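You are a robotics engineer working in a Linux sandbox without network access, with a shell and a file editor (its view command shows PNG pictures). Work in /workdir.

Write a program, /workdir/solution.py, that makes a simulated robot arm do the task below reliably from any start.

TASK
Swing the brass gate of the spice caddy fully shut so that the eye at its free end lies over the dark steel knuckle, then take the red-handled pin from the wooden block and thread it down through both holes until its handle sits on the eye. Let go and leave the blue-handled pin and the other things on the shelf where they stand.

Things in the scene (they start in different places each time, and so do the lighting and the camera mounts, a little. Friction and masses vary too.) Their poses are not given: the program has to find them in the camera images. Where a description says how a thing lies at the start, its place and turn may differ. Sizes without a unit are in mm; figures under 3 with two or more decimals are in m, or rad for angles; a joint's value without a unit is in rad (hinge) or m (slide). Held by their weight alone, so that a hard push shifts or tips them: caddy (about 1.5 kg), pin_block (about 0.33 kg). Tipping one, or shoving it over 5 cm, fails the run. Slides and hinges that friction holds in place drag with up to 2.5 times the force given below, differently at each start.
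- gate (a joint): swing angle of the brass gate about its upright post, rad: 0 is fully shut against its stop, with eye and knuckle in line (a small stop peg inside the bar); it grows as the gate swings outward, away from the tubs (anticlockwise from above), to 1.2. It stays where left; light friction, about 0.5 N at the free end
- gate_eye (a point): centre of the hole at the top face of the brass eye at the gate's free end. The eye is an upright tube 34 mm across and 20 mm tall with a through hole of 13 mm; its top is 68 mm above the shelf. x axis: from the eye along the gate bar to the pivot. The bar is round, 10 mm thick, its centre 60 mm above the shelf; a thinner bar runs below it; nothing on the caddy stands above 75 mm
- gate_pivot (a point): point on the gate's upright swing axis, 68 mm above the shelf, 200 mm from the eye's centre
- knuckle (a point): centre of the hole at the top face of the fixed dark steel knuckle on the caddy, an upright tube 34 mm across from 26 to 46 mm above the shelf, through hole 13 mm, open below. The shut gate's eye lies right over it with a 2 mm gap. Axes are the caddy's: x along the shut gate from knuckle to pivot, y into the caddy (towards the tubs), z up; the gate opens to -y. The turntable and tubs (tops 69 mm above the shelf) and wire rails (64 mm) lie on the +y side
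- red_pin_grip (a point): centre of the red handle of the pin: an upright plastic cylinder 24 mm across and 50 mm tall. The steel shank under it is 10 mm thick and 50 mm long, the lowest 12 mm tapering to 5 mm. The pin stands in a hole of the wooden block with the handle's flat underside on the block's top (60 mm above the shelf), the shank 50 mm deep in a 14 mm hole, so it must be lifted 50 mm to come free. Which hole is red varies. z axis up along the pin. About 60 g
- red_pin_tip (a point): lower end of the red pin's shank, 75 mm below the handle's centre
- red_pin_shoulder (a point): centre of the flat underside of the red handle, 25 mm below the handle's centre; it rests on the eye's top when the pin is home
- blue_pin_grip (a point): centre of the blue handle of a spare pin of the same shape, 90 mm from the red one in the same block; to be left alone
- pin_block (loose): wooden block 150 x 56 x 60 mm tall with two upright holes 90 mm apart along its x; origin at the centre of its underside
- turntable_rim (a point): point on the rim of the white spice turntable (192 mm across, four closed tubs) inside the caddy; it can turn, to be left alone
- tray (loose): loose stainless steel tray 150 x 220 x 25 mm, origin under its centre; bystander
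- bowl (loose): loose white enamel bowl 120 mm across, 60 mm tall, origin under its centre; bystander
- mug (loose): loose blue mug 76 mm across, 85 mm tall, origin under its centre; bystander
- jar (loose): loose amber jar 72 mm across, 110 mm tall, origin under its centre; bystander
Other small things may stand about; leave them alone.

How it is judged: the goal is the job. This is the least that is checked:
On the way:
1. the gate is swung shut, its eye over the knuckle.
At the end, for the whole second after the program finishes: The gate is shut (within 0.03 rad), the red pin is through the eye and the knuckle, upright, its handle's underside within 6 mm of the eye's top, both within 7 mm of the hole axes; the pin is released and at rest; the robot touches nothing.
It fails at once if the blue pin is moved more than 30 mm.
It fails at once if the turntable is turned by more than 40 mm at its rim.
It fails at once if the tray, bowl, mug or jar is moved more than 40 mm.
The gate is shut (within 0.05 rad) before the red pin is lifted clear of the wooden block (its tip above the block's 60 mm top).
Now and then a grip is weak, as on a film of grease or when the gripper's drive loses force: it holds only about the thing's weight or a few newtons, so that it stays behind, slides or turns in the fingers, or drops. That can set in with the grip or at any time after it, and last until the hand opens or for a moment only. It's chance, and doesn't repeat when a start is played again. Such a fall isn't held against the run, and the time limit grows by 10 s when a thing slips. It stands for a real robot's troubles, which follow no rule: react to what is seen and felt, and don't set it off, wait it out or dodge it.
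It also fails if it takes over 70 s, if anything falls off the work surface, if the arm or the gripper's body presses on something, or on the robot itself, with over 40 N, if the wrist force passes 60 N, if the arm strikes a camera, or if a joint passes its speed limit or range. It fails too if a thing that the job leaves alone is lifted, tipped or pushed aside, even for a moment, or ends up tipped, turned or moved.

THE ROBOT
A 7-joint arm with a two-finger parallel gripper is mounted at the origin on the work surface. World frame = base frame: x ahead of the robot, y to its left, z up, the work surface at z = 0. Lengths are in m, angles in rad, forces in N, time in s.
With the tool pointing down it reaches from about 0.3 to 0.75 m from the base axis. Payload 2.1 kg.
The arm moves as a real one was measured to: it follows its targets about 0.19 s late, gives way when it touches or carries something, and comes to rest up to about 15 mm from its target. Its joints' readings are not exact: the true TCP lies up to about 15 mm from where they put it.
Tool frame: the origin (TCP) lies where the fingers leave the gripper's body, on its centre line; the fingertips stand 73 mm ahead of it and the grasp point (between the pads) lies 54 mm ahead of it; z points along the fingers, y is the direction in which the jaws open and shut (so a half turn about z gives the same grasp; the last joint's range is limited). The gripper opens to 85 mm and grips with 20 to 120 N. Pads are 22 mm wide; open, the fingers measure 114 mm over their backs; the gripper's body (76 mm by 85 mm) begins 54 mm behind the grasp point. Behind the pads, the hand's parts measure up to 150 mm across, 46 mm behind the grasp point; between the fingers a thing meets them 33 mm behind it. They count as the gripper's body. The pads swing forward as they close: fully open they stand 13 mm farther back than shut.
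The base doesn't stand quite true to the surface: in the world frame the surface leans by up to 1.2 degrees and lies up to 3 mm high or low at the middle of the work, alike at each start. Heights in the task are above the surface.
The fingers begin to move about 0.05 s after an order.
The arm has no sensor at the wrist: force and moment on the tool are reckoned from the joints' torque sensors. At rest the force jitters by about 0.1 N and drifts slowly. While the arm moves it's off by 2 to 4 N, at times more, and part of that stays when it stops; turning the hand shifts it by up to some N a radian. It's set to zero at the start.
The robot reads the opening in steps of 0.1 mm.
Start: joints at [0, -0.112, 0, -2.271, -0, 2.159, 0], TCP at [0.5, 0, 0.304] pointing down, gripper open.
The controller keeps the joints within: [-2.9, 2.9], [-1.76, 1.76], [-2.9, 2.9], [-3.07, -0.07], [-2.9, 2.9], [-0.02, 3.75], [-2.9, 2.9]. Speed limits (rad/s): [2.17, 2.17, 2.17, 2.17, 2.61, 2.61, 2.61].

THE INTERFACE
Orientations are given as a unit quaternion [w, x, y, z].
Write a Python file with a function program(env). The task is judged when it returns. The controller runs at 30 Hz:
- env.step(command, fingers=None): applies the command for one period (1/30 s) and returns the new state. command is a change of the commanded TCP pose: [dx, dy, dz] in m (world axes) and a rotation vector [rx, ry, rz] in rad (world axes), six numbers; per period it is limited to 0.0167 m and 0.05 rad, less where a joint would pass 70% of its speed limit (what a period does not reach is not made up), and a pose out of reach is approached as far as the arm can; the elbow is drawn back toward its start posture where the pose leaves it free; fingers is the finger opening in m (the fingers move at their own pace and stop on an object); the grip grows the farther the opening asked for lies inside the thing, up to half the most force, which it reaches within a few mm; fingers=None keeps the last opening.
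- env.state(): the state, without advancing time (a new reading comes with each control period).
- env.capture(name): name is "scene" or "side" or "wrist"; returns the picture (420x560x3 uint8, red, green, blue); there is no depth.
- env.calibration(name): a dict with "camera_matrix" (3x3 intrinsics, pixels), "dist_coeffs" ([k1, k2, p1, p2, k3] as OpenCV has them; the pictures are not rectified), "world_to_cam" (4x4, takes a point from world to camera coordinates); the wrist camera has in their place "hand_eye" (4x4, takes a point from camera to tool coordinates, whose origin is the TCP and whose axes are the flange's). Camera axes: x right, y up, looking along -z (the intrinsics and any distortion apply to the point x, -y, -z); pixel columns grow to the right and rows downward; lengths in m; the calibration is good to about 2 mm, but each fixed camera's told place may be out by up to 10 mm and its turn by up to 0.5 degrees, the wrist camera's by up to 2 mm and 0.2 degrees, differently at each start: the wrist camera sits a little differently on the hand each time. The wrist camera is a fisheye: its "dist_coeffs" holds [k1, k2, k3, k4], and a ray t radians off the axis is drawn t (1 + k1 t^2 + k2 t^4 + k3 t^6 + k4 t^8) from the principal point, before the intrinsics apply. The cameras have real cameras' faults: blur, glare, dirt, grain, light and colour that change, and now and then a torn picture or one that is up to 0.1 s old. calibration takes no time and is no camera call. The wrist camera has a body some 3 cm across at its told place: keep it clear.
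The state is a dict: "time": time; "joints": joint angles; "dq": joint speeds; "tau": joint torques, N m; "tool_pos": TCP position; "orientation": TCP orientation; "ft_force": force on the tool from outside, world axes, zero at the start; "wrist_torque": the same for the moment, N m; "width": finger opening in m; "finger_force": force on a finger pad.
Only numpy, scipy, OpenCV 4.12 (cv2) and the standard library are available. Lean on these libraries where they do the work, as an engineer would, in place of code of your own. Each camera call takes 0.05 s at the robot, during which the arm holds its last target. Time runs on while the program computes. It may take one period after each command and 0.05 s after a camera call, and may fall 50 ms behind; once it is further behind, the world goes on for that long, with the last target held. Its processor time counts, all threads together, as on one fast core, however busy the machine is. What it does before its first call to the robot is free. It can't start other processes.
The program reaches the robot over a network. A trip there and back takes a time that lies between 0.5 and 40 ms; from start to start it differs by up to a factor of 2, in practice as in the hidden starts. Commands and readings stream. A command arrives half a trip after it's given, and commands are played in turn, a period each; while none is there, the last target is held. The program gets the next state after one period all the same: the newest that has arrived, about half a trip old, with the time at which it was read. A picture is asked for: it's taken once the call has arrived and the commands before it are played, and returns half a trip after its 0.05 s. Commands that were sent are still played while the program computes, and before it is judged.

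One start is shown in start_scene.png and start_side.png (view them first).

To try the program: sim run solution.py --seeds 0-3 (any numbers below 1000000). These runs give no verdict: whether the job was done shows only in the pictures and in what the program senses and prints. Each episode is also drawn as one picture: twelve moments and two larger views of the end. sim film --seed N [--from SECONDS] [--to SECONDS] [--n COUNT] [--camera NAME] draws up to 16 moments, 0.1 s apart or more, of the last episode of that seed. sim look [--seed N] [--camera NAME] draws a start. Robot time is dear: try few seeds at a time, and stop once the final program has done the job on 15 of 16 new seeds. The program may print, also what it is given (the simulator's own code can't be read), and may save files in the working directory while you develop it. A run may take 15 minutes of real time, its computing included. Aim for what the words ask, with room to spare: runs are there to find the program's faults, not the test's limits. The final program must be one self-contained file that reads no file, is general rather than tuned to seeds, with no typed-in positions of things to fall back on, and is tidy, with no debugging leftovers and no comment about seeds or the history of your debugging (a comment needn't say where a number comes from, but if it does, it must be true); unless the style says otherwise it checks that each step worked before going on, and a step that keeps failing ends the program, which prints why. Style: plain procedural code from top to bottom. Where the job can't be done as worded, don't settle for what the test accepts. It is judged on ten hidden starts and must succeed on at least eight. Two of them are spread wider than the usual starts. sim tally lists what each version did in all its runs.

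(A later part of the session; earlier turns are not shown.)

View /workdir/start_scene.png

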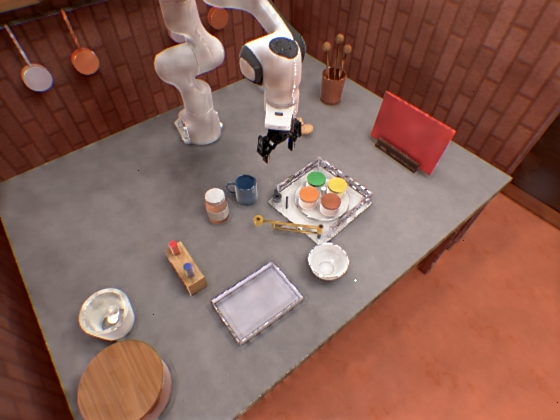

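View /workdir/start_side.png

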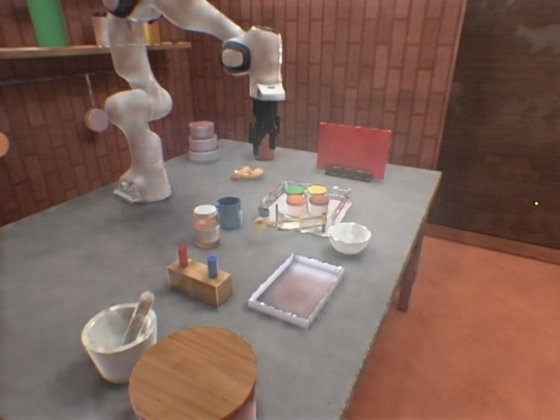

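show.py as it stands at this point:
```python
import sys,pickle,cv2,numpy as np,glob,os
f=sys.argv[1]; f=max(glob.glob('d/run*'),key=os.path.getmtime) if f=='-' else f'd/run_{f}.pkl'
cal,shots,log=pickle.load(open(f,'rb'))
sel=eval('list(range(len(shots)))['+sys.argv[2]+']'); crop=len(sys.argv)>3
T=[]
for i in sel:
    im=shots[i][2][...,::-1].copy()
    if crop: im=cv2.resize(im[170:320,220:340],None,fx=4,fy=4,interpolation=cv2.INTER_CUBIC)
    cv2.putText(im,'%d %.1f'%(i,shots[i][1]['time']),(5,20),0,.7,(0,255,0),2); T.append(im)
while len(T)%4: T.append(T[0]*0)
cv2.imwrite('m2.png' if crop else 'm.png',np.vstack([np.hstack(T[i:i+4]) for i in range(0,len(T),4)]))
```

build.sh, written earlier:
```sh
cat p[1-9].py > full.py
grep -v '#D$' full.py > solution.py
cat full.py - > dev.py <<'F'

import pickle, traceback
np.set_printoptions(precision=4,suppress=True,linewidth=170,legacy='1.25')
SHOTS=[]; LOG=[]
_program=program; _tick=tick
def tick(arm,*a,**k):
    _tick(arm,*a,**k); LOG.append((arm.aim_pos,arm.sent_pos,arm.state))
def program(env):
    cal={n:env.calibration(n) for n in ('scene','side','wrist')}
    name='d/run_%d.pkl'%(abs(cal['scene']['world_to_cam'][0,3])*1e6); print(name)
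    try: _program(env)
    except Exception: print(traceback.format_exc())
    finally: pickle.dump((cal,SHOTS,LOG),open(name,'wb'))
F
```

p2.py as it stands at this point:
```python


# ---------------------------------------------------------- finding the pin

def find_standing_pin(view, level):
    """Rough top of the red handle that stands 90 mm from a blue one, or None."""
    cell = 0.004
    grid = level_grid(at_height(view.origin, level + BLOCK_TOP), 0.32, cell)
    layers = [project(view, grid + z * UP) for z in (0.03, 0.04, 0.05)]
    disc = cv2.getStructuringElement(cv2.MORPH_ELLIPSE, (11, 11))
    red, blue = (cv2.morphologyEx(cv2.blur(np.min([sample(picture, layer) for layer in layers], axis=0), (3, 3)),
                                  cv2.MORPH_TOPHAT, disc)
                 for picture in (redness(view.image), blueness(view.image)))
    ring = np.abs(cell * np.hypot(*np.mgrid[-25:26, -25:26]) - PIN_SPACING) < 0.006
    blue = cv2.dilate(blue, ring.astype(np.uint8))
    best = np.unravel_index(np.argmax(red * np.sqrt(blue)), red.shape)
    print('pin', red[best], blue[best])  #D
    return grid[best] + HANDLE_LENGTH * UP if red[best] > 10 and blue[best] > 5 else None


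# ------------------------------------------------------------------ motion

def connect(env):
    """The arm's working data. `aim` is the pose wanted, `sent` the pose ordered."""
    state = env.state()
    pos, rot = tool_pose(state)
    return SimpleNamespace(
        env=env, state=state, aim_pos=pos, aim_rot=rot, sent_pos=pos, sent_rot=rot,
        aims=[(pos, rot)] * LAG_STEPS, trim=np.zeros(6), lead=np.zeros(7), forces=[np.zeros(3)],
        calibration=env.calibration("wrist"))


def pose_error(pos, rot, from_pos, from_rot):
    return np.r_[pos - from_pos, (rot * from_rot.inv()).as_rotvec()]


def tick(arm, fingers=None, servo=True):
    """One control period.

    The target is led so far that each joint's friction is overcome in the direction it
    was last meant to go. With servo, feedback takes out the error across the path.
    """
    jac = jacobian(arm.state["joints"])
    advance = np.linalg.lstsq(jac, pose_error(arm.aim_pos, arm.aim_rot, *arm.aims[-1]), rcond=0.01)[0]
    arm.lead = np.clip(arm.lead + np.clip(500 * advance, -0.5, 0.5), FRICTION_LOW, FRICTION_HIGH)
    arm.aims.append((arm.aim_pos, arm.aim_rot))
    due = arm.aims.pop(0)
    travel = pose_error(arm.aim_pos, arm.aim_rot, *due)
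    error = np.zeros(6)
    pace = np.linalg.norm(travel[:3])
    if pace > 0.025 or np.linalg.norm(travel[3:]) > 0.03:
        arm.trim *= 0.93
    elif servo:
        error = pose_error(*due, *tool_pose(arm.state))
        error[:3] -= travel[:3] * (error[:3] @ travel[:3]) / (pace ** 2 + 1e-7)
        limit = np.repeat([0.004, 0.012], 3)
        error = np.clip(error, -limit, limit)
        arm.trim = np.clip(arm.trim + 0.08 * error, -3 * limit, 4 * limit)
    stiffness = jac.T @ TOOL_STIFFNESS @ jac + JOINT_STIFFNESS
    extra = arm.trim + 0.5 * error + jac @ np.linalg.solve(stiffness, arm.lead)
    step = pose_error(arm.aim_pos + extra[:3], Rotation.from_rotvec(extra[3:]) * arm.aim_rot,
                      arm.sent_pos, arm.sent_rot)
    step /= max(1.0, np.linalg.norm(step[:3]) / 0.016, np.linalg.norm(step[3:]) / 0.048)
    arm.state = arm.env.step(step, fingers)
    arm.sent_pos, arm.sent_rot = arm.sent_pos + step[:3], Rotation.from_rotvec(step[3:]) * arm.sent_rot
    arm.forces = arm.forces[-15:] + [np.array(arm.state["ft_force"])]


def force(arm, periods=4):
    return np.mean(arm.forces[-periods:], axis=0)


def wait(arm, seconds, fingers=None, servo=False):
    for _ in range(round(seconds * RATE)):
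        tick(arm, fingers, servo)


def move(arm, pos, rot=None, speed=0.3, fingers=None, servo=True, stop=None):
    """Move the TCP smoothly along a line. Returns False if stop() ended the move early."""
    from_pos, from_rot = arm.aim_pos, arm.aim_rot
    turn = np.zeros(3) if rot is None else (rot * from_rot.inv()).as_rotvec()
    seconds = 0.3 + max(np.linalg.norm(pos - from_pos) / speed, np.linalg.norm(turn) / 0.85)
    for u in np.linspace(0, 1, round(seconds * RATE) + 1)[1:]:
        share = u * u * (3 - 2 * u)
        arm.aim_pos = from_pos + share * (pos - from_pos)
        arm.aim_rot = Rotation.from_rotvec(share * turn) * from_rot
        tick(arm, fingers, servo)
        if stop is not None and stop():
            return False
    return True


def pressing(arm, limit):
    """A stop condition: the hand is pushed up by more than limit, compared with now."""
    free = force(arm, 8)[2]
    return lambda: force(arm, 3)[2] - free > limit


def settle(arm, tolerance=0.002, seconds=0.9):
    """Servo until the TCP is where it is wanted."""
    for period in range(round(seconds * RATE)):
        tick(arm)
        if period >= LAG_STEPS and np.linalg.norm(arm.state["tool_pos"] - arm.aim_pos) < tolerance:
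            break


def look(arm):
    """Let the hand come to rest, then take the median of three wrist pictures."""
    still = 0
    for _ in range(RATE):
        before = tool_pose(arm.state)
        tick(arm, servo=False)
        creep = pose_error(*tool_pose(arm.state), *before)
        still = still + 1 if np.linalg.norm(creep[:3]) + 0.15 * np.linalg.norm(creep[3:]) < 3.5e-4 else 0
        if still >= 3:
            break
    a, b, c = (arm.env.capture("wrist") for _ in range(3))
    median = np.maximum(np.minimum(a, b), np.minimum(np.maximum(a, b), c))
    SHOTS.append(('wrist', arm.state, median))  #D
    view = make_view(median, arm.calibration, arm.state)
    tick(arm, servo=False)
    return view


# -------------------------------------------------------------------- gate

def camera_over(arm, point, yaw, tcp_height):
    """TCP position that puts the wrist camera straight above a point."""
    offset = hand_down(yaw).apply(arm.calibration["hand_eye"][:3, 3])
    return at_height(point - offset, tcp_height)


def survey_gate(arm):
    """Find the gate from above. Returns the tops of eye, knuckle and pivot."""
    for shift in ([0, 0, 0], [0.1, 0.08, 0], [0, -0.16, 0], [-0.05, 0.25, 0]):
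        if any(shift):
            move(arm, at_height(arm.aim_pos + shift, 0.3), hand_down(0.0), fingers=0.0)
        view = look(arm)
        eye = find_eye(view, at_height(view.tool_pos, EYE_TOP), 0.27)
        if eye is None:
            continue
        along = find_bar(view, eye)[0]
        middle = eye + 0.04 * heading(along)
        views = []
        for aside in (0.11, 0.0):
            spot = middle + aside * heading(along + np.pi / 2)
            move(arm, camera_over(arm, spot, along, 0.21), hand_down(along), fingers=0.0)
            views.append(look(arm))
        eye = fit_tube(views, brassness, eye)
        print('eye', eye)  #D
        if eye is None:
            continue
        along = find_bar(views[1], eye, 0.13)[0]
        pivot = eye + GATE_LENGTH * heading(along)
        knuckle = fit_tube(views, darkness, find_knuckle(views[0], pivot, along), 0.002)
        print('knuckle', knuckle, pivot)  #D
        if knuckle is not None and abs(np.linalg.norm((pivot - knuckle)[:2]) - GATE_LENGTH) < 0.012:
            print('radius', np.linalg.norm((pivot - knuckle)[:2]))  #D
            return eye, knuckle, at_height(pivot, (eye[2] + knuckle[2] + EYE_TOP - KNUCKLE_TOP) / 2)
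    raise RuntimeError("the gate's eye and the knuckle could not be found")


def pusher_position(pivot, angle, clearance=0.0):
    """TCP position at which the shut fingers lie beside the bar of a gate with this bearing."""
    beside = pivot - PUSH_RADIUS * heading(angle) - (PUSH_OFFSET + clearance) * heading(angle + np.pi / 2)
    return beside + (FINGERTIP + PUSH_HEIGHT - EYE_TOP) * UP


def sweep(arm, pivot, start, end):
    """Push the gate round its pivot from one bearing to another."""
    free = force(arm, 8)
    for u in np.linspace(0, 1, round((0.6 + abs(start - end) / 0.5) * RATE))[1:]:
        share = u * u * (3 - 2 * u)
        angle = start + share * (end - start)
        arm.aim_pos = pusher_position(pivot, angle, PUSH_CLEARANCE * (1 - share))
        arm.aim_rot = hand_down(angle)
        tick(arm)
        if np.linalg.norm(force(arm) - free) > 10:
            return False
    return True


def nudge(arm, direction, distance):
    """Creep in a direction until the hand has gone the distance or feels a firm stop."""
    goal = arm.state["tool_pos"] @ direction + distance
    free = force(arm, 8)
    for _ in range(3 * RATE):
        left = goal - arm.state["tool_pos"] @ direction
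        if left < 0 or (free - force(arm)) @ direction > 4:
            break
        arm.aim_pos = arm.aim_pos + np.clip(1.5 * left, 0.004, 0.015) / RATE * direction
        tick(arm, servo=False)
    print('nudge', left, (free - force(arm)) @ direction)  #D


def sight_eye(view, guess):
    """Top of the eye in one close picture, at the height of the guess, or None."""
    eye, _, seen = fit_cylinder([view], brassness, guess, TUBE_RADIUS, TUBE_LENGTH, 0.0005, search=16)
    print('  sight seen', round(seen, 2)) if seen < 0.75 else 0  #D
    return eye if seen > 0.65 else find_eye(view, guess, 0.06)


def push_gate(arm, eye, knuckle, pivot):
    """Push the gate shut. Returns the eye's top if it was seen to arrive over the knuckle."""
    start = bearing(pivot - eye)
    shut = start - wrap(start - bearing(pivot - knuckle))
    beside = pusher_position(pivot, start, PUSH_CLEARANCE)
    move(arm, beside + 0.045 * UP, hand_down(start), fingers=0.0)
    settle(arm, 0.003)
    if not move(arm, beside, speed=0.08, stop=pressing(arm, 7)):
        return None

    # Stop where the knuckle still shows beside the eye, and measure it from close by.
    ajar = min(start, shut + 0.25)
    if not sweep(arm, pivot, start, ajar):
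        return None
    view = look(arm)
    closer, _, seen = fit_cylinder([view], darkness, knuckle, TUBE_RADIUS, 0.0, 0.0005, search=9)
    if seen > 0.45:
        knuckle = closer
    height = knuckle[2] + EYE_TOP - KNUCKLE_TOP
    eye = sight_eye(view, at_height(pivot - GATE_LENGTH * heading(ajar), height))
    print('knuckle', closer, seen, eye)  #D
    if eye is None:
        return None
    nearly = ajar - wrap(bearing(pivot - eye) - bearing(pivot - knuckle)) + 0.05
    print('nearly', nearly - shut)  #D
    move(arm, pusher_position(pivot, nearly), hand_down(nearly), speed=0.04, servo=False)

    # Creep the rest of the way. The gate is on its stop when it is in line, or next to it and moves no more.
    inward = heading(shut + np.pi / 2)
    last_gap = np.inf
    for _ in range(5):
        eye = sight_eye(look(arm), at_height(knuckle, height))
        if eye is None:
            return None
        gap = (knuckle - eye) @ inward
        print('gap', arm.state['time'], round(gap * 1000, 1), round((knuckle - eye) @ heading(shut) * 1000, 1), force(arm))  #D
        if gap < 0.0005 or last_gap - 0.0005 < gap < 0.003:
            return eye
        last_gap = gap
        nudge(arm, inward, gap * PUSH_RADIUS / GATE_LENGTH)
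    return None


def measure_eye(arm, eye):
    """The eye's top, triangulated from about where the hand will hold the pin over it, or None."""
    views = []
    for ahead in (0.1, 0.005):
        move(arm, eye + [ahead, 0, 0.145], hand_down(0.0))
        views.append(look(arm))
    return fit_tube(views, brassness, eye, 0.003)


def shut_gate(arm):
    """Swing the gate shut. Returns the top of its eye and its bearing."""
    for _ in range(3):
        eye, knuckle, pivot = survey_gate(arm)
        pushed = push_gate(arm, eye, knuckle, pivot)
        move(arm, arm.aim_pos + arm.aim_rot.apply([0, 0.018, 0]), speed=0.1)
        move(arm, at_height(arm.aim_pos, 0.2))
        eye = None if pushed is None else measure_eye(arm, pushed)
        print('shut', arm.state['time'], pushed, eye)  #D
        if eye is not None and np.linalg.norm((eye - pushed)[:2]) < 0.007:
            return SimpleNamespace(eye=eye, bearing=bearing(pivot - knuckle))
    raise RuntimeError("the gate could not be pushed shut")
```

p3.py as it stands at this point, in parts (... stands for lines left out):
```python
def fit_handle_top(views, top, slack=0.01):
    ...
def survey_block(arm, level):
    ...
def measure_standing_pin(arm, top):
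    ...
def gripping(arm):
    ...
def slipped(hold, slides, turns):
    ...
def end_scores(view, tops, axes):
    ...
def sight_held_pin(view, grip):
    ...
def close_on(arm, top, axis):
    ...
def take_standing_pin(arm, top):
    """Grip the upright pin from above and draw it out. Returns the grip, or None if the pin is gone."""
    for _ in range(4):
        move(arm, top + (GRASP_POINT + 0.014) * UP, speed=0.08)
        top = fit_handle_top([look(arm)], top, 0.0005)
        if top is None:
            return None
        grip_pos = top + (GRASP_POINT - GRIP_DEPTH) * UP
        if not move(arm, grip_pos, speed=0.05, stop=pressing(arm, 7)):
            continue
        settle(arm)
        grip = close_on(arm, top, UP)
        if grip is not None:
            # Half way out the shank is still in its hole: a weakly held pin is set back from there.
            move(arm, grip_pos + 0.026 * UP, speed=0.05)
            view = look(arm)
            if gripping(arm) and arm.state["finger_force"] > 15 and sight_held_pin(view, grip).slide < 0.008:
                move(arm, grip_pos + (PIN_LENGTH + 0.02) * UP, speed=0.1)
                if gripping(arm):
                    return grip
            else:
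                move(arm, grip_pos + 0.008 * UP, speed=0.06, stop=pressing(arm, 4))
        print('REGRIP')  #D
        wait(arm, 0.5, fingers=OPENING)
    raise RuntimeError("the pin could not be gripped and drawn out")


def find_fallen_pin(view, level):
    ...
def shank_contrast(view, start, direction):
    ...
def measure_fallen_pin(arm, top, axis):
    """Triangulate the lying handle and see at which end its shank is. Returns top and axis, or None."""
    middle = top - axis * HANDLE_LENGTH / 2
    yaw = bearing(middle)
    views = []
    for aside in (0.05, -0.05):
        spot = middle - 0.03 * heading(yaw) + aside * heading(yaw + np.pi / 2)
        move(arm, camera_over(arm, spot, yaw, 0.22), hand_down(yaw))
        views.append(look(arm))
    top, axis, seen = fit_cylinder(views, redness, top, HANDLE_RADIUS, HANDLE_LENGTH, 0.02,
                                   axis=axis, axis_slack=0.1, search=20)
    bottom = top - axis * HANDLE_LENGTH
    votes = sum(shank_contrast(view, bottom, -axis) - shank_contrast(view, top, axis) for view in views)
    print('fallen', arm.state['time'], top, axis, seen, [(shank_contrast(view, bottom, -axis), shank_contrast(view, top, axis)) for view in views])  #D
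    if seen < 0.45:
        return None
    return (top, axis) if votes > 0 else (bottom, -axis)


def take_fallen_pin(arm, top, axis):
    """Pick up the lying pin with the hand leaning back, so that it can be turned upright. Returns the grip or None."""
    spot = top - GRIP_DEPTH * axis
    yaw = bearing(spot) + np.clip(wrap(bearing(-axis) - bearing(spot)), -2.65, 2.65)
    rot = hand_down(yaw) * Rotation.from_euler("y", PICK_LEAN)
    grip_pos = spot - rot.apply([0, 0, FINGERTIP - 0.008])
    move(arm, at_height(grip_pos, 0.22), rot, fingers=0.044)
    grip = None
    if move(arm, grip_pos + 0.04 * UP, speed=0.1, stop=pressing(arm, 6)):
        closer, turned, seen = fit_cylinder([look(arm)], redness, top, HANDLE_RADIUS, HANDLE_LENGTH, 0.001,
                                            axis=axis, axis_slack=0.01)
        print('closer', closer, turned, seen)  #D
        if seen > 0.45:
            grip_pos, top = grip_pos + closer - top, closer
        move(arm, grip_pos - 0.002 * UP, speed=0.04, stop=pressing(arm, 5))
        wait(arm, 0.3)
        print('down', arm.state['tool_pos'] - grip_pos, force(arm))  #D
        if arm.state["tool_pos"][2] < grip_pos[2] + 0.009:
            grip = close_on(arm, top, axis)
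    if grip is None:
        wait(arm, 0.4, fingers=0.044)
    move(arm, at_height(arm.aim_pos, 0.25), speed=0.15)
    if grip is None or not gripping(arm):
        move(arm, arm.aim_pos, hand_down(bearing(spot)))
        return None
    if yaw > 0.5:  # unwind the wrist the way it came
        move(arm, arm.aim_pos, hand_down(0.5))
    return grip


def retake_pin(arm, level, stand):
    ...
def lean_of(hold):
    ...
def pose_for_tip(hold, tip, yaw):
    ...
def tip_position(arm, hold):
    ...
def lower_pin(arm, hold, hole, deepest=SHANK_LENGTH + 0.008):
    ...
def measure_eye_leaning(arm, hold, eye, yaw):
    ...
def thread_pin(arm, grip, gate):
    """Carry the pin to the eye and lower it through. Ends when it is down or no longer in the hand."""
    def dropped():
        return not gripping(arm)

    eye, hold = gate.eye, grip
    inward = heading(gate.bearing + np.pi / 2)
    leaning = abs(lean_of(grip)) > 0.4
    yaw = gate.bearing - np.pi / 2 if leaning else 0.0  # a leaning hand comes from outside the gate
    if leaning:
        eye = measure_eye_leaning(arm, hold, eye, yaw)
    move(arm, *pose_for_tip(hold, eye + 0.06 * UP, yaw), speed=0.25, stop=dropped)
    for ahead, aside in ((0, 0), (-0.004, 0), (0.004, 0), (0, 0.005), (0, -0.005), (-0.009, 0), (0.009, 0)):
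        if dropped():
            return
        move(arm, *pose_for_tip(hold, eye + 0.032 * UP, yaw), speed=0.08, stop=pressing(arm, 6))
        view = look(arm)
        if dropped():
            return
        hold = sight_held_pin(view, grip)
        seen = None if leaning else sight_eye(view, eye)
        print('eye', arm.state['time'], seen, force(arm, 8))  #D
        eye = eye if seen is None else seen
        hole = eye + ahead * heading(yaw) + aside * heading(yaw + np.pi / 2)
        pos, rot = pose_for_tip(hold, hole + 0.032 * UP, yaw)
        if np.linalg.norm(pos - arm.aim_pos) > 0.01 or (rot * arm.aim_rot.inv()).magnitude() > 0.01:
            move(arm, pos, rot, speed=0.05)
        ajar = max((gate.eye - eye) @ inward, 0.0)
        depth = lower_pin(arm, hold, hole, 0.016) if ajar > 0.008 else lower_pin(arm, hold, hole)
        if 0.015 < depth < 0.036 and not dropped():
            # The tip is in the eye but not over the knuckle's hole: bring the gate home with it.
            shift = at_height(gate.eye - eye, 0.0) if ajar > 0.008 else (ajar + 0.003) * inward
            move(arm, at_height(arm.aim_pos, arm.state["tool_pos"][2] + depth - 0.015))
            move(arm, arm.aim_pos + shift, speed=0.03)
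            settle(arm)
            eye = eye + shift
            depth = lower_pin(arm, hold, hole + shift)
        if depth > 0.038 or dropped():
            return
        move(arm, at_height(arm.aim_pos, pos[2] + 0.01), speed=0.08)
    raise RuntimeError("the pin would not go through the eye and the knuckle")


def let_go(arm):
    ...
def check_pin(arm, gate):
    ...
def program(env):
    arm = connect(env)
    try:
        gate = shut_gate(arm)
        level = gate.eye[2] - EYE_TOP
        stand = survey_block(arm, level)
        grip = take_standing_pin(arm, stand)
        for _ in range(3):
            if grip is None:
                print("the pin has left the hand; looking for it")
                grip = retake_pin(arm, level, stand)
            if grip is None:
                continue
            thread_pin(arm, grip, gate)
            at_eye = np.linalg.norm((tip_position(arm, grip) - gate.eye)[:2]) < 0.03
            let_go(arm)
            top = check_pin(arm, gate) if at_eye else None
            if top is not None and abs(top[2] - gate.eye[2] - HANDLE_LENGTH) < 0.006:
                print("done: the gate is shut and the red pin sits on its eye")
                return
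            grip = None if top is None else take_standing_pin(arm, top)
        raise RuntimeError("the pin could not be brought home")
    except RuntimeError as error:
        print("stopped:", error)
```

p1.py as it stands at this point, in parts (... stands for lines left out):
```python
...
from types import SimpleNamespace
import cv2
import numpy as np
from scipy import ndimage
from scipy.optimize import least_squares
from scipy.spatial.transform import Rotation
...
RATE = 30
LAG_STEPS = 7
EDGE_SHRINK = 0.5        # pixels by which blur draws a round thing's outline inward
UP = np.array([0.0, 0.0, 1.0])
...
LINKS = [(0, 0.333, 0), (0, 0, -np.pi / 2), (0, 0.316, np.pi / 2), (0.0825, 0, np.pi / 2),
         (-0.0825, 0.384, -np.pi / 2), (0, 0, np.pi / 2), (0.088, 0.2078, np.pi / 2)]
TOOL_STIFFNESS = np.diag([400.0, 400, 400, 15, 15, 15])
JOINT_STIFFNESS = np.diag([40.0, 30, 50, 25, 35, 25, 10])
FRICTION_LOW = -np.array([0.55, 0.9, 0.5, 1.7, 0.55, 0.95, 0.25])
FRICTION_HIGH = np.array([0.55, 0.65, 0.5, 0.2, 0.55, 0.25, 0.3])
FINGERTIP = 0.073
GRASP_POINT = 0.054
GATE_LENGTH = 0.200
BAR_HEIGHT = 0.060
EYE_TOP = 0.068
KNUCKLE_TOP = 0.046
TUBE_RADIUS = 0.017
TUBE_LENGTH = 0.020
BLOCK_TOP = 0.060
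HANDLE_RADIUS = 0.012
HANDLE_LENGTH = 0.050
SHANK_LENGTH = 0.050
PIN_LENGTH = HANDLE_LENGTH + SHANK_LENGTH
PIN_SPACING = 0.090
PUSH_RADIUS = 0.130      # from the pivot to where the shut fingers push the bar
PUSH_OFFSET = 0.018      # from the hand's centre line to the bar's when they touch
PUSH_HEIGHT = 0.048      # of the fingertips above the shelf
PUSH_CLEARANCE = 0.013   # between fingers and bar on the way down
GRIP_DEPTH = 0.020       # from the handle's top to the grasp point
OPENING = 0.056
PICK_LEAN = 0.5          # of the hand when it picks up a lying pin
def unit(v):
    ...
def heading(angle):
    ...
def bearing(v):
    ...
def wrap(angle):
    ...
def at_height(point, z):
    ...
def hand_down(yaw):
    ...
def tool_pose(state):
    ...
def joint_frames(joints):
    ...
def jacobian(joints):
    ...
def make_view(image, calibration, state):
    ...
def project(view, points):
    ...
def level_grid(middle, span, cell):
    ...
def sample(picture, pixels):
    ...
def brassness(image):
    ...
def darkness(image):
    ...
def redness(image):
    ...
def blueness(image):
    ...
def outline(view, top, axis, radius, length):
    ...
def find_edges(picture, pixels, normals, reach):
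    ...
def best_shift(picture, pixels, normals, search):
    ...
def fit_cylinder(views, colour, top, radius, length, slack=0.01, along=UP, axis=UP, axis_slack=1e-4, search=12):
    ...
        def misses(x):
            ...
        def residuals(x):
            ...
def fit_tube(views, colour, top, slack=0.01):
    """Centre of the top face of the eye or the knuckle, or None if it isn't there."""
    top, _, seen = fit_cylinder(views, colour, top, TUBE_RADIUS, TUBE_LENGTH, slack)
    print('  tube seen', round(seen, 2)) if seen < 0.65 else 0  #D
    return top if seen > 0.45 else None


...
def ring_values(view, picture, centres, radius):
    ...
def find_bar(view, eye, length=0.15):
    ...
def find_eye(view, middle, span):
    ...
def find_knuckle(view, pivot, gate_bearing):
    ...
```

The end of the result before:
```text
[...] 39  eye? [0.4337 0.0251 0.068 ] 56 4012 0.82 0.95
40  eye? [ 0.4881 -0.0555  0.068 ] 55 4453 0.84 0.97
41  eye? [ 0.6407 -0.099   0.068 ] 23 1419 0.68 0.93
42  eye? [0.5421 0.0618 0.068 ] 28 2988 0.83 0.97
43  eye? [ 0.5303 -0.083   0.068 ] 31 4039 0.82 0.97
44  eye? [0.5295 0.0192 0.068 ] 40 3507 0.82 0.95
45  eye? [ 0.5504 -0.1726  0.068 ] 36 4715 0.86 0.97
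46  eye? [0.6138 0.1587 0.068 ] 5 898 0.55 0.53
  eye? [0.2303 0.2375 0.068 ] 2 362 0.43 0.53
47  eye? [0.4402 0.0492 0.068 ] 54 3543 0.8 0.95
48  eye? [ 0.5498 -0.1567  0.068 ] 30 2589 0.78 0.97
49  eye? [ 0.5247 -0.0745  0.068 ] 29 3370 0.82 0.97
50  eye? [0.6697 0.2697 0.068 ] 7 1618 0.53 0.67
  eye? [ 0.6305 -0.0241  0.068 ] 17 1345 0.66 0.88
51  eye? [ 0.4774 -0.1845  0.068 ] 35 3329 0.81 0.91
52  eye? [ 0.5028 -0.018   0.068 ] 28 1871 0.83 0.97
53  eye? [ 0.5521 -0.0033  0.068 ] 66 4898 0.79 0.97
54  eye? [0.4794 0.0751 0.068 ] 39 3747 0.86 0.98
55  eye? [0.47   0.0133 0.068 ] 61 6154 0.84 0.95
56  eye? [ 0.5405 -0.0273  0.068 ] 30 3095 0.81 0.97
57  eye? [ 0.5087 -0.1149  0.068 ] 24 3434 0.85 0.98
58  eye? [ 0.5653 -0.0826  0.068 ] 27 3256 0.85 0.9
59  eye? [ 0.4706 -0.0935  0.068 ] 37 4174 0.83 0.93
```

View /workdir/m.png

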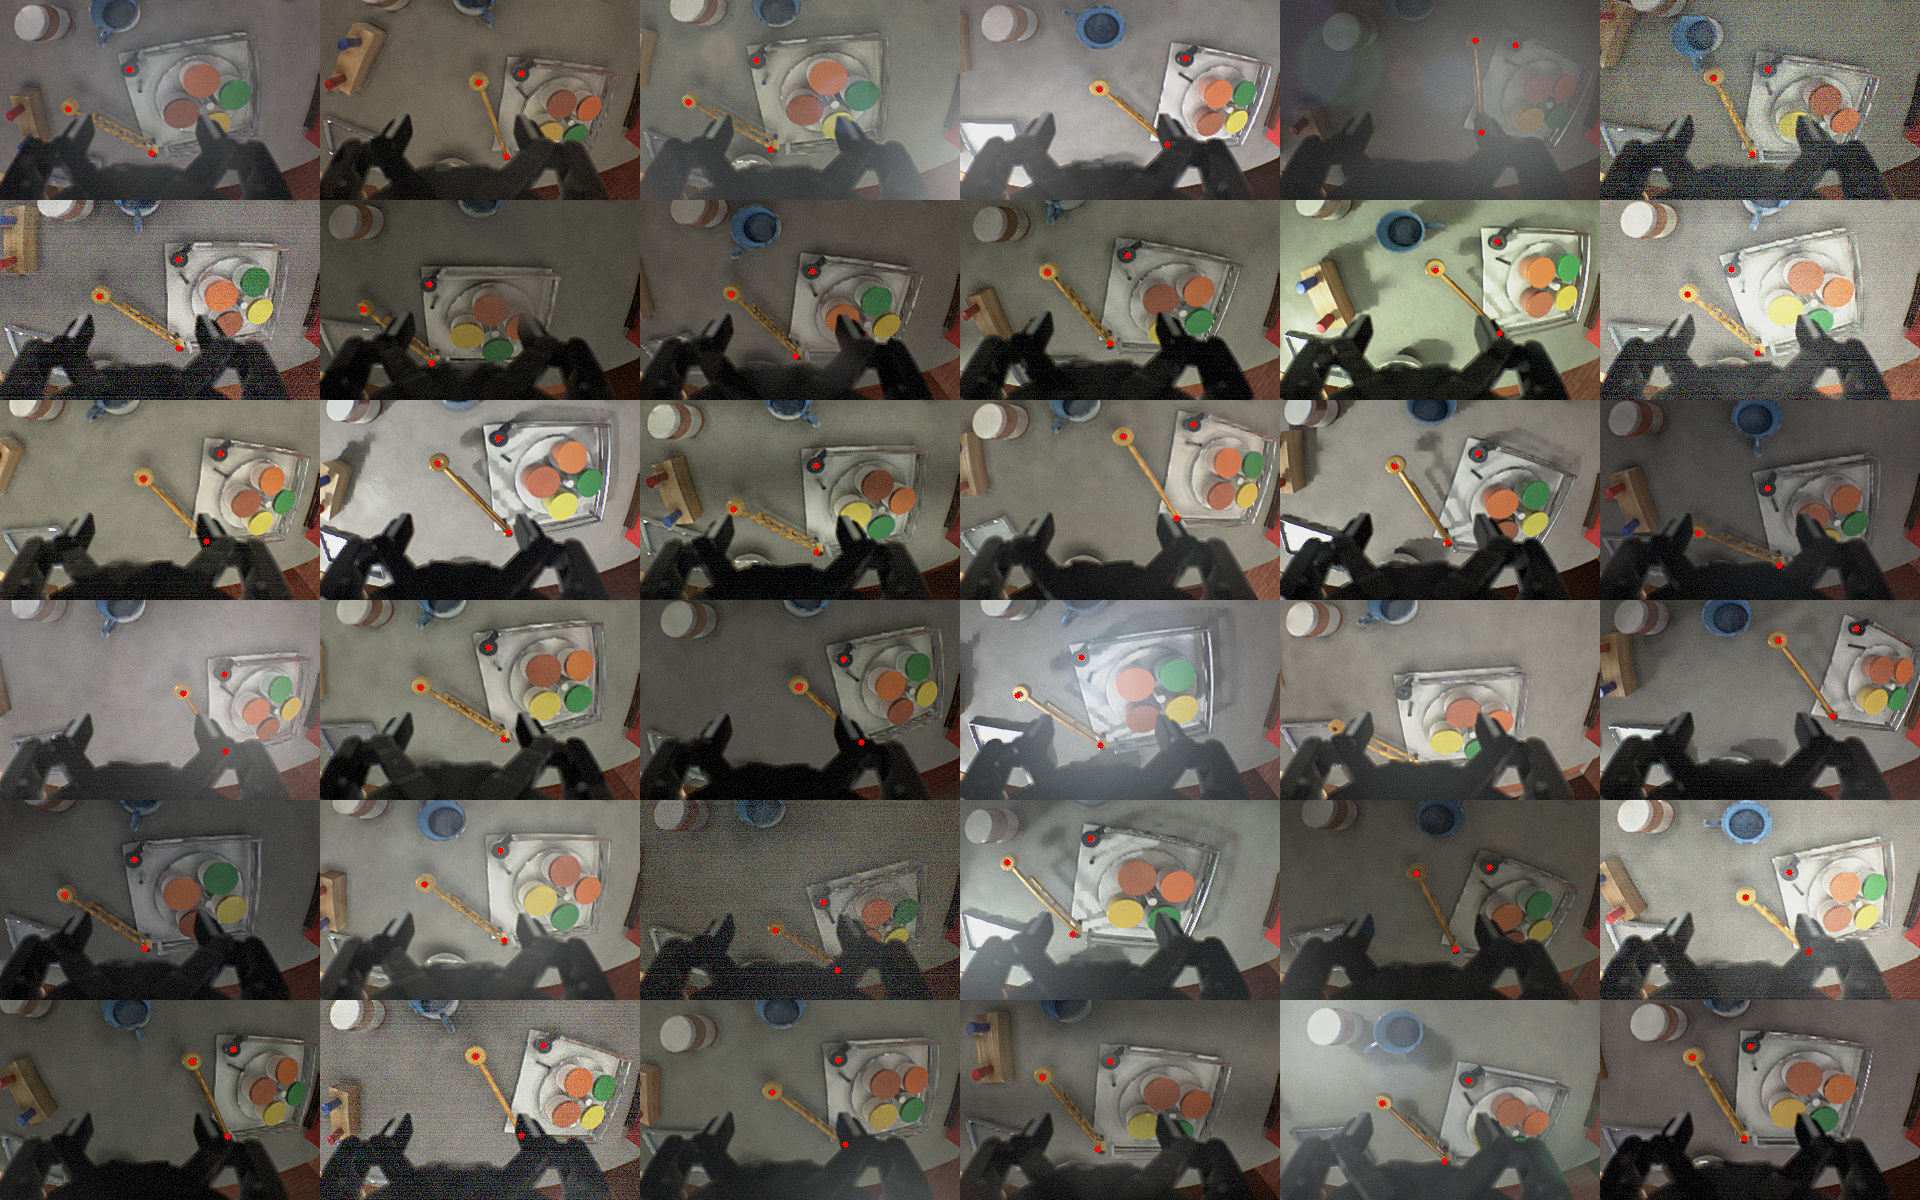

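```bash
cd /workdir; python - <<'E'
s=open('p2.py').read()
s=s.replace('''    for shift in ([0, 0, 0], [0.1, 0.08, 0], [0, -0.16, 0], [-0.05, 0.25, 0]):
        if any(shift):
            move(arm, at_height(arm.aim_pos + shift, 0.3), hand_down(0.0), fingers=0.0)
''','''    for spot in ([0.6, 0.0, 0.3], [0.66, -0.12, 0.27], [0.64, 0.15, 0.27], [0.5, 0.0, 0.3]):
        move(arm, np.array(spot), hand_down(0.0), fingers=0.0)
''').replace("at_height(view.tool_pos, EYE_TOP), 0.27","at_height(view.origin, EYE_TOP), 0.27").replace("along, 0.21)","along, 0.225)")
open('p2.py','w').write(s)
s=open('p3.py').read()
s=s.replace("yaw, 0.22)","yaw, 0.23)").replace("at_height(grip_pos, 0.22)","at_height(grip_pos, 0.23)")
open('p3.py','w').write(s)
E
sh build.sh; sim run dev.py --seeds 22,28,31,34,46,50 | grep -v -e entry -e FORCEFALL.*0.02[56]; sim look --seed 0 --camera side;  python show.py 358177 9:13
```

View /workdir/m.png

```text
seed 22: ran (36.88 s, 0.13 s of it while the program computed)
  peaks (forces smoothed over 0.04 s; joint_speed as a share of its limit): {'wrist_N': 7.32, 'joint_speed': 0.48}
  printed:
    d/run_360091.pkl
      eye? [ 0.4977 -0.154   0.068 ] 37 2112 0.76 0.84
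    eye [ 0.497  -0.1477  0.0772]
    knuckle [ 0.4475 -0.0343  0.0511] [ 0.6488 -0.0176  0.0772]
    radius 0.20203979687294857
    knuckle [ 0.4457 -0.0339  0.0511] 0.5833333333333334 [ 0.4604 -0.09    0.073 ]
    nearly 0.01305279171473224
    gap 10.6333 11.4 -1.4 [ 0.9069 -2.7433 -1.2394]
    nudge -4.671972369907351e-05 0.8396246276845782
    gap 12.1833 -0.5 -0.7 [ 0.7916 -3.6207 -1.2314]
    shut 15.8583 [ 0.4464 -0.0332  0.0729] [ 0.448  -0.0334  0.0732]
    pin 58.830925 66.55629
    handle [ 0.5632 -0.293   0.1219] 1.0
    handle [ 0.563  -0.2919  0.1219] 1.0
    grip 24.1917 0.022686 58.7051796913147 [-0.0005  0.0001  0.0341]
    held -1.6 0.066 0.1 3.61
    held -0.8 0.07 0.4 3.47
    eye 29.5583 [ 0.4484 -0.0336  0.0732] [-1.6927 -0.864   0.3859]
    lowered 32.7583 [-3.5153  1.4394  8.9113] 59.18552577495575 [ 0.0007  0.001  -0.048 ]
    FORCEFALL 33.1917 2.4676156416535378 0.024054000000000002
    handle [ 0.4461 -0.0326  0.1268] 1.0
    FINAL 35.5417 [-0.0019  0.0008  0.0036]
    done: the gate is shut and the red pin sits on its eye
seed 28: ran (38.19 s, 0.12 s of it while the program computed)
  peaks (forces smoothed over 0.04 s; joint_speed as a share of its limit): {'wrist_N': 7.58, 'joint_speed': 0.43}
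  printed:
    d/run_340328.pkl
      eye? [0.4382 0.0776 0.068 ] 9 1167 0.85 0.83
    eye [0.4407 0.0802 0.0678]
    knuckle [0.4462 0.1651 0.0443] [0.6391 0.1058 0.0678]
    radius 0.2018416998055276
    knuckle [0.4445 0.1678 0.0444] 0.5208333333333334 [0.4367 0.1077 0.0665]
    nearly 0.000981299654678025
    gap 10.6167 12.7 0.1 [-1.6736 -1.2978  1.0723]
    nudge -4.13616631868563e-05 -0.018490116017459514
    gap 12.2333 0.3 0.4 [-2.4036 -1.2347  0.0056]
    shut 16.0583 [0.4441 0.1677 0.0664] [0.4469 0.1672 0.0688]
    pin 40.11585 38.414177
    handle [ 0.6125 -0.2782  0.1216] 0.9375
    handle [ 0.612  -0.2767  0.1215] 0.8541666666666666
    grip 25.0583 0.022686 58.636475801467896 [-0.0005  0.0007  0.0341]
    FORCEFALL 25.6917 10.161704868078232 0.023712
    held 3.2 0.017 2.0 2.27
    held 3.0 0.034 1.5 3.13
    eye 31.175 [0.4473 0.1673 0.0688] [-0.4828  0.7221  1.0659]
    lowered 34.1417 [-4.556   0.1723 10.5224] 60.68181395530701 [-0.0007  0.001  -0.0459]
    FORCEFALL 34.575 3.1583667173981667 0.024054000000000002
    handle [0.4441 0.1681 0.1224] 0.9791666666666666
    FINAL 36.8583 [-0.0028  0.001   0.0036]
    done: the gate is shut and the red pin sits on its eye
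seed 31: ran (37.65 s, 0.16 s of it while the program computed)
  peaks (forces smoothed over 0.04 s; joint_speed as a share of its limit): {'wrist_N': 10.24, 'joint_speed': 0.39}
  printed:
    d/run_335807.pkl
      eye? [ 0.5813 -0.2172  0.068 ] 34 2211 0.73 0.93
    eye [ 0.5765 -0.2094  0.0797]
      tube seen 0.53
    knuckle [ 0.5266 -0.0754  0.0551] [ 0.7258 -0.0762  0.0797]
    radius 0.1991600675797048
    knuckle [ 0.5258 -0.0742  0.055 ] 0.7083333333333334 [ 0.5328 -0.1288  0.0769]
    nearly 0.023689234648180693
    gap 10.875 11.6 -0.2 [ 0.6116 -2.4421 -2.2175]
    nudge -6.614831241841257e-06 -0.544184427150222
    gap 12.3667 -1.1 0.4 [ 1.2419 -2.5558 -0.6064]
    shut 16.0333 [ 0.5254 -0.0731  0.0768] [ 0.5277 -0.0726  0.0765]
    pin 42.707943 40.232853
    handle [ 0.4486 -0.4228  0.1243] 0.9895833333333334
    handle [ 0.4483 -0.4221  0.1242] 0.9791666666666666
    grip 24.4583 0.022686 58.7066924571991 [-0.0003 -0.0007  0.0334]
    held -1.6 0.072 -0.2 2.59
    held -1.8 0.074 -0.8 3.68
    eye 30.0583 [ 0.5273 -0.0726  0.0764] [-0.8534 -0.6015 -0.4118]
    lowered 33.5583 [-2.7865  1.0144  6.3526] 59.228492975234985 [ 0.002   0.0002 -0.0489]
    handle [ 0.5284 -0.0717  0.1219] 1.0
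    FINAL 36.325 [ 0.0007  0.0009 -0.0045]
    done: the gate is shut and the red pin sits on its eye
seed 34: ran (37.43 s, 0.07 s of it while the program computed)
  peaks (forces smoothed over 0.04 s; joint_speed as a share of its limit): {'wrist_N': 7.75, 'joint_speed': 0.39}
  printed:
    d/run_335053.pkl
      eye? [0.4923 0.0106 0.068 ] 74 4292 0.79 0.86
    eye [0.4946 0.0155 0.0747]
    knuckle [0.4435 0.1313 0.0495] [0.6439 0.1486 0.0747]
    radius 0.20109200317290607
    knuckle [0.4417 0.1304 0.0495] 0.5625 [0.4562 0.0732 0.0713]
    nearly 0.00753779568751041
    gap 10.6833 11.7 -0.2 [ 2.0407 -2.1297 -1.3643]
    nudge -2.3349304224817846e-06 0.011333906363974355
    gap 12.3417 -0.8 0.5 [ 1.0759 -1.8503 -1.448 ]
    shut 15.9583 [0.4411 0.1312 0.0713] [0.4433 0.1315 0.0716]
    pin 110.42515 161.72293
    handle [ 0.5964 -0.201   0.1214] 1.0
    handle [ 0.5957 -0.1996  0.1213] 1.0
    grip 24.4917 0.022686 58.659040331840515 [-0.0007  0.0008  0.0342]
    held -1.9 0.072 1.1 4.57
    held -0.7 0.07 0.6 4.89
    eye 30.2083 [0.4438 0.1316 0.0716] [ 0.1439  1.5051 -0.6904]
    lowered 33.375 [-2.8329  1.884   8.4324] 59.440653920173645 [ 0.0001  0.0016 -0.0481]
    handle [0.4422 0.132  0.1207] 1.0
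    FINAL 36.1 [-0.0011  0.0005 -0.0009]
    done: the gate is shut and the red pin sits on its eye
seed 46: ran (38.31 s)
  peaks (forces smoothed over 0.04 s; joint_speed as a share of its limit): {'wrist_N': 6.74, 'joint_speed': 0.44}
  printed:
    d/run_365853.pkl
      eye? [ 0.6338 -0.2022  0.068 ] 52 3302 0.71 0.91
    eye [ 0.6279 -0.1941  0.0813]
      tube seen 0.6
    knuckle [ 0.5473 -0.0497  0.0572] [ 0.7445 -0.0316  0.0813]
    radius 0.19801349143315922
    knuckle [ 0.5444 -0.049   0.0571] 0.6666666666666666 [ 0.5585 -0.106   0.0789]
    nearly 0.00623752495174186
    gap 11.5167 11.9 -0.5 [ 1.7562 -2.9223 -0.6632]
    nudge -0.00017823925947690888 -0.21098625386236433
    gap 12.9333 -1.2 -0.1 [ 1.3887 -3.1082  0.5892]
    shut 16.7083 [ 0.5444 -0.0478  0.0788] [ 0.5456 -0.0475  0.0769]
    pin 75.14171 50.434372
    handle [ 0.5104 -0.4006  0.1242] 1.0
    handle [ 0.5105 -0.3996  0.1242] 1.0
    grip 25.25 0.022686 58.75781178474426 [-0.0006  0.0001  0.0338]
    held 0.1 0.014 0.1 3.83
    held -1.3 0.08 0.1 4.28
    eye 30.8583 [ 0.5452 -0.0469  0.0769] [ 0.8034 -1.0027 -0.1787]
    lowered 34.1917 [0.4377 1.8569 9.1138] 59.338898062705994 [ 0.0018  0.0024 -0.05  ]
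    FORCEFALL 34.625 2.5558501482009888 0.024054000000000002
    handle [ 0.5443 -0.0454  0.1255] 1.0
    FINAL 36.975 [-0.0013  0.0021 -0.0014]
    done: the gate is shut and the red pin sits on its eye
seed 50: ran (38.0 s)
  peaks (forces smoothed over 0.04 s; joint_speed as a share of its limit): {'wrist_N': 5.89, 'joint_speed': 0.4}
  printed:
    d/run_385720.pkl
      eye? [ 0.6278 -0.0254  0.068 ] 19 2649 0.81 0.97
    eye [ 0.624  -0.0214  0.0769]
      tube seen 0.55
    knuckle [0.5717 0.0652 0.0514] [0.7622 0.1232 0.0769]
    radius 0.19913701650144702
    knuckle [0.5695 0.0663 0.0513] 0.7083333333333334 [0.5927 0.0156 0.0734]
    nearly 0.021587637115328018
    gap 10.45 12.0 -0.6 [ 2.1169 -3.4147 -1.493 ]
    nudge -4.399428400553296e-05 -0.39302879393342804
    gap 12.1333 -0.8 -0.1 [ 1.8865 -3.151  -1.2242]
    shut 15.9667 [0.5694 0.0671 0.0732] [0.5713 0.0664 0.0728]
    pin 38.409443 40.31421
    handle [ 0.4519 -0.3856  0.1229] 0.90625
    handle [ 0.4516 -0.385   0.1229] 0.7916666666666666
    grip 24.5667 0.022686 58.590298891067505 [-0.0003 -0.0004  0.0333]
    held -2.0 0.071 0.1 2.84
    held -2.3 0.076 -0.8 3.16
      sight seen 0.69
    eye 30.6167 [0.5719 0.0665 0.0728] [-0.3634 -0.5453 -1.6248]
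    lowered 33.9167 [-1.4659  1.6928  6.4779] 60.324071645736694 [-0.0002  0.001  -0.0472]
    handle [0.5708 0.067  0.1229] 0.8333333333333334
    FINAL 36.675 [-0.0004  0.0006  0.0001]
    done: the gate is shut and the red pin sits on its eye
seed 22 drawn, picture: /workdir/pics/film_33_22.png
seed 28 drawn, picture: /workdir/pics/film_33_28.png
seed 31 drawn, picture: /workdir/pics/film_33_31.png
seed 34 drawn, picture: /workdir/pics/film_33_34.png
seed 46 drawn, picture: /workdir/pics/film_33_46.png
seed 50 drawn, picture: /workdir/pics/film_33_50.png
6 run
picture: /workdir/pics/look_92.png
```

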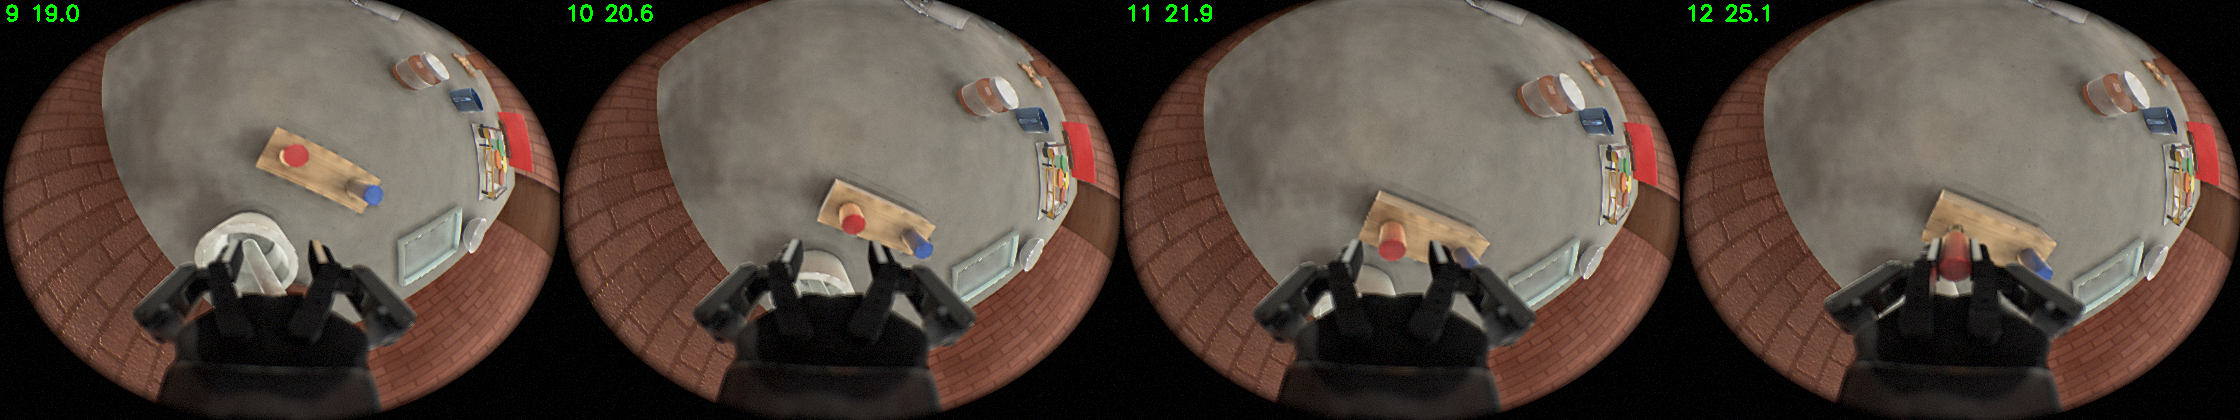

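```bash
cd /workdir; python - <<'E'
s=open('p1.py').read()
s=s.replace("return top if seen > 0.45 else None","return top if seen > 0.38 else None")
open('p1.py','w').write(s)
s=open('p2.py').read()
s=s.replace("    if seen > 0.45:\n        knuckle","    if seen > 0.4:\n        knuckle")
open('p2.py','w').write(s)
s=open('p3.py').read()
s=s.replace("(PIN_LENGTH + 0.02) * UP, speed=0.1)","(PIN_LENGTH + 0.045) * UP, speed=0.11)").replace("eye + 0.06 * UP, yaw), speed=0.25","eye + 0.08 * UP, yaw), speed=0.22")
a=s.index("    grip = None\n    if move(arm, grip_pos + 0.04"); b=s.index("    if grip is None or not gripping")
s=s[:a]+'''    clear = move(arm, grip_pos + 0.045 * UP, speed=0.07, stop=pressing(arm, 5))
    if clear:
        closer, _, seen = fit_cylinder([look(arm)], redness, top, HANDLE_RADIUS, HANDLE_LENGTH, 0.001,
                                       axis=axis, axis_slack=0.01)
        print('closer', closer, seen)  #D
        if seen > 0.45:
            grip_pos, top = grip_pos + closer - top, closer
        move(arm, grip_pos - 0.002 * UP, speed=0.04, stop=pressing(arm, 5))
        wait(arm, 0.3)
        print('down', arm.state['tool_pos'] - grip_pos, force(arm))  #D
        clear = arm.state["tool_pos"][2] < grip_pos[2] + 0.009
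    grip = close_on(arm, top, axis) if clear else None
    if grip is None:
        wait(arm, 0.3, fingers=0.044)
    move(arm, at_height(arm.aim_pos, 0.26), speed=0.15)
    if not clear:
        raise RuntimeError("the fallen pin lies where the hand cannot get down to it")
'''+s[b:]
open('p3.py','w').write(s)
E
sh build.sh
(cat dev.py; sed 's/YDROP/-.9/' droptail.txt) > drop.py; sim run drop.py --seeds 15,16 | sed -n '/^seed.*(/,/run_/p;/TEST/,/^seed/p' | uniq
(cat dev.py; sed 's/YDROP/-.3/' droptail.txt) > drop.py; sim run drop.py --seeds 1 | sed -n '/^seed.*(/,/run_/p;/TEST/,/^seed/p' | uniq
cat dev.py - > drop.py <<'E'
_shut=shut_gate
def shut_gate(arm):
    g=_shut(arm); inward=heading(g.bearing+np.pi/2)
    p=g.eye+.015*heading(g.bearing)*0+.035*inward+(FINGERTIP-.008)*UP+.008*heading(g.bearing)
    move(arm,p+.04*UP,hand_down(g.bearing)); move(arm,p,speed=.05,stop=pressing(arm,5)); move(arm,arm.aim_pos-.035*inward,speed=.04); wait(arm,.3); move(arm,at_height(arm.aim_pos,.22)); print('TEST AJAR')
    return g
E
sim run drop.py --seeds 17 | sed -n '/^seed.*(/,/run_/p;/TEST/,/^seed/p' | uniq
```

```text
seed 15: ran (46.9 s, 0.06 s of it while the program computed)
  peaks (forces smoothed over 0.04 s; joint_speed as a share of its limit): {'wrist_N': 6.12, 'joint_speed': 0.35}
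  printed:
    d/run_368418.pkl
    TEST DROP 27.325 [ 0.4159 -0.4806  0.2402]
    FORCEFALL 27.425 0.0 0.02508
    REGRIP
    handle [ 0.4151 -0.4834  0.1253] 0.8958333333333334
    grip 32.2833 0.022686 58.66538465023041 [0.0004 0.0005 0.0342]
    held -1.5 0.025 1.4 4.32
    held -2.2 0.077 2.2 5.65
    eye 39.6167 [0.4991 0.13   0.0719] [-0.3715  0.6715  2.5796]
    entry [-0.0001 -0.0003  0.0001]
    lowered 42.85 [-1.537   1.1455  6.4709] 59.081114530563354 [ 0.0012  0.0007 -0.0471]
    FORCEFALL 43.2833 0.0 0.02508
    handle [0.497  0.1303 0.1248] 0.9166666666666666
    FINAL 45.575 [-0.0021  0.0004  0.0029]
    done: the gate is shut and the red pin sits on its eye
seed 16: ran (50.64 s, 0.1 s of it while the program computed)
  peaks (forces smoothed over 0.04 s; joint_speed as a share of its limit): {'wrist_N': 6.45, 'joint_speed': 0.46}
  printed:
    d/run_376236.pkl
    TEST DROP 26.7833 [ 0.4011 -0.3126  0.244 ]
    FORCEFALL 26.8833 0.0 0.02508
    REGRIP
    handle [ 0.4006 -0.3134  0.1215] 1.0
    grip 31.725 0.022686 58.78386855125427 [ 0.0003 -0.0001  0.0339]
    FORCEFALL 31.7917 24.22982096672058 0.023370000000000002
    REGRIP
    handle [ 0.3981 -0.3114  0.1215] 1.0
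    grip 37.2667 0.022686 58.60592722892761 [0.0009 0.0002 0.0333]
    held -1.0 0.047 0.2 3.25
    held -1.4 0.065 0.8 4.45
    eye 43.3083 [ 0.4504 -0.0038  0.0741] [-1.4099 -1.1721 -1.019 ]
    entry [-0.0001  0.0001  0.0009]
    lowered 46.5083 [-2.6996  0.4428  8.0302] 59.02635633945465 [ 0.0009  0.0006 -0.0484]
    FORCEFALL 46.9417 0.0 0.02508
    handle [ 0.4488 -0.0037  0.1265] 0.9791666666666666
    FINAL 49.3167 [-0.0017  0.0002  0.0024]
    done: the gate is shut and the red pin sits on its eye
seed 15 drawn, picture: /workdir/pics/film_35_15.png
seed 1: ran (60.85 s)
  peaks (forces smoothed over 0.04 s; joint_speed as a share of its limit): {'wrist_N': 9.3, 'joint_speed': 0.63}
  printed:
    d/run_366354.pkl
    TEST DROP 28.625 [ 0.5171 -0.2985  0.2969]
    FORCEFALL 28.725 0.0 0.025992
    the pin has left the hand; looking for it
    pin 14.088087 22.915226
    fallen? 40.123287 [ 0.5418 -0.1803  0.0178] [-0.165  -0.9862 -0.016 ] 1.0
    fallen 34.95 [ 0.5397 -0.1782  0.0184] [-0.1502 -0.988  -0.035 ] 0.9652777777777778 [(10.808134, 165.60982), (11.129842, 161.16304)]
    closer [ 0.5443 -0.1235  0.0205] 1.0
    down [ 0.0017 -0.0002 -0.001 ] [-4.7904  4.588   2.1293]
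    grip 41.6583 0.021888 61.28135249018669 [-0.0176  0.0053  0.0554]
    leaning eye [0.5354 0.0531 0.0613] [0.5449 0.0553 0.0741] 0.5
    held 0.3 0.042 1.9 3.42
    eye 50.3917 None [-5.1693 -0.8915 -3.789 ]
    entry [0.0008 0.0006 0.0009]
    entry [0.0008 0.0009 0.0002]
    lowered 54.2917 [-6.1262  0.0349  3.4459] 60.90522766113281 [ 0.0011  0.0024 -0.0477]
    FORCEFALL 54.7583 0.0 0.025422
    handle [0.5437 0.0559 0.1236] 1.0
    FINAL 59.5333 [-0.0012  0.0007 -0.0005]
    done: the gate is shut and the red pin sits on its eye
seed 1 drawn, picture: /workdir/pics/film_36_1.png
seed 17: ran (44.17 s, 0.11 s of it while the program computed)
  peaks (forces smoothed over 0.04 s; joint_speed as a share of its limit): {'wrist_N': 7.34, 'joint_speed': 0.43}
  printed:
    d/run_350813.pkl
    TEST AJAR
    pin 62.256626 78.300934
    handle [ 0.4132 -0.2866  0.1216] 1.0
    handle [ 0.4132 -0.2858  0.1216] 0.9791666666666666
    grip 27.6417 0.022686 58.62979531288147 [-0.0003 -0.0002  0.0334]
    held -1.5 0.084 0.1 2.92
    held -1.4 0.069 0.2 4.26
      sight seen 0.55
      eye? [ 0.4592 -0.0159  0.0738] 13 3422 0.79 0.81
    eye 33.5917 [ 0.4592 -0.0159  0.0738] [1.2622 0.2929 1.1459]
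    entry [-0.0001  0.0003  0.0003]
    lowered 36.5583 [-0.6927  0.8953  0.7177] 58.74872446060181 [-0.0006  0.0007 -0.0165]
    lowered 40.0917 [-1.6491  1.1995 10.8088] 59.78444695472717 [ 0.0013  0.001  -0.0479]
    FORCEFALL 40.4917 0.0 0.02508
    handle [0.4569 0.0173 0.1239] 1.0
    FINAL 42.8417 [-0.001   0.0001  0.0001]
    done: the gate is shut and the red pin sits on its eye
seed 17 drawn, picture: /workdir/pics/film_37_17.png
```

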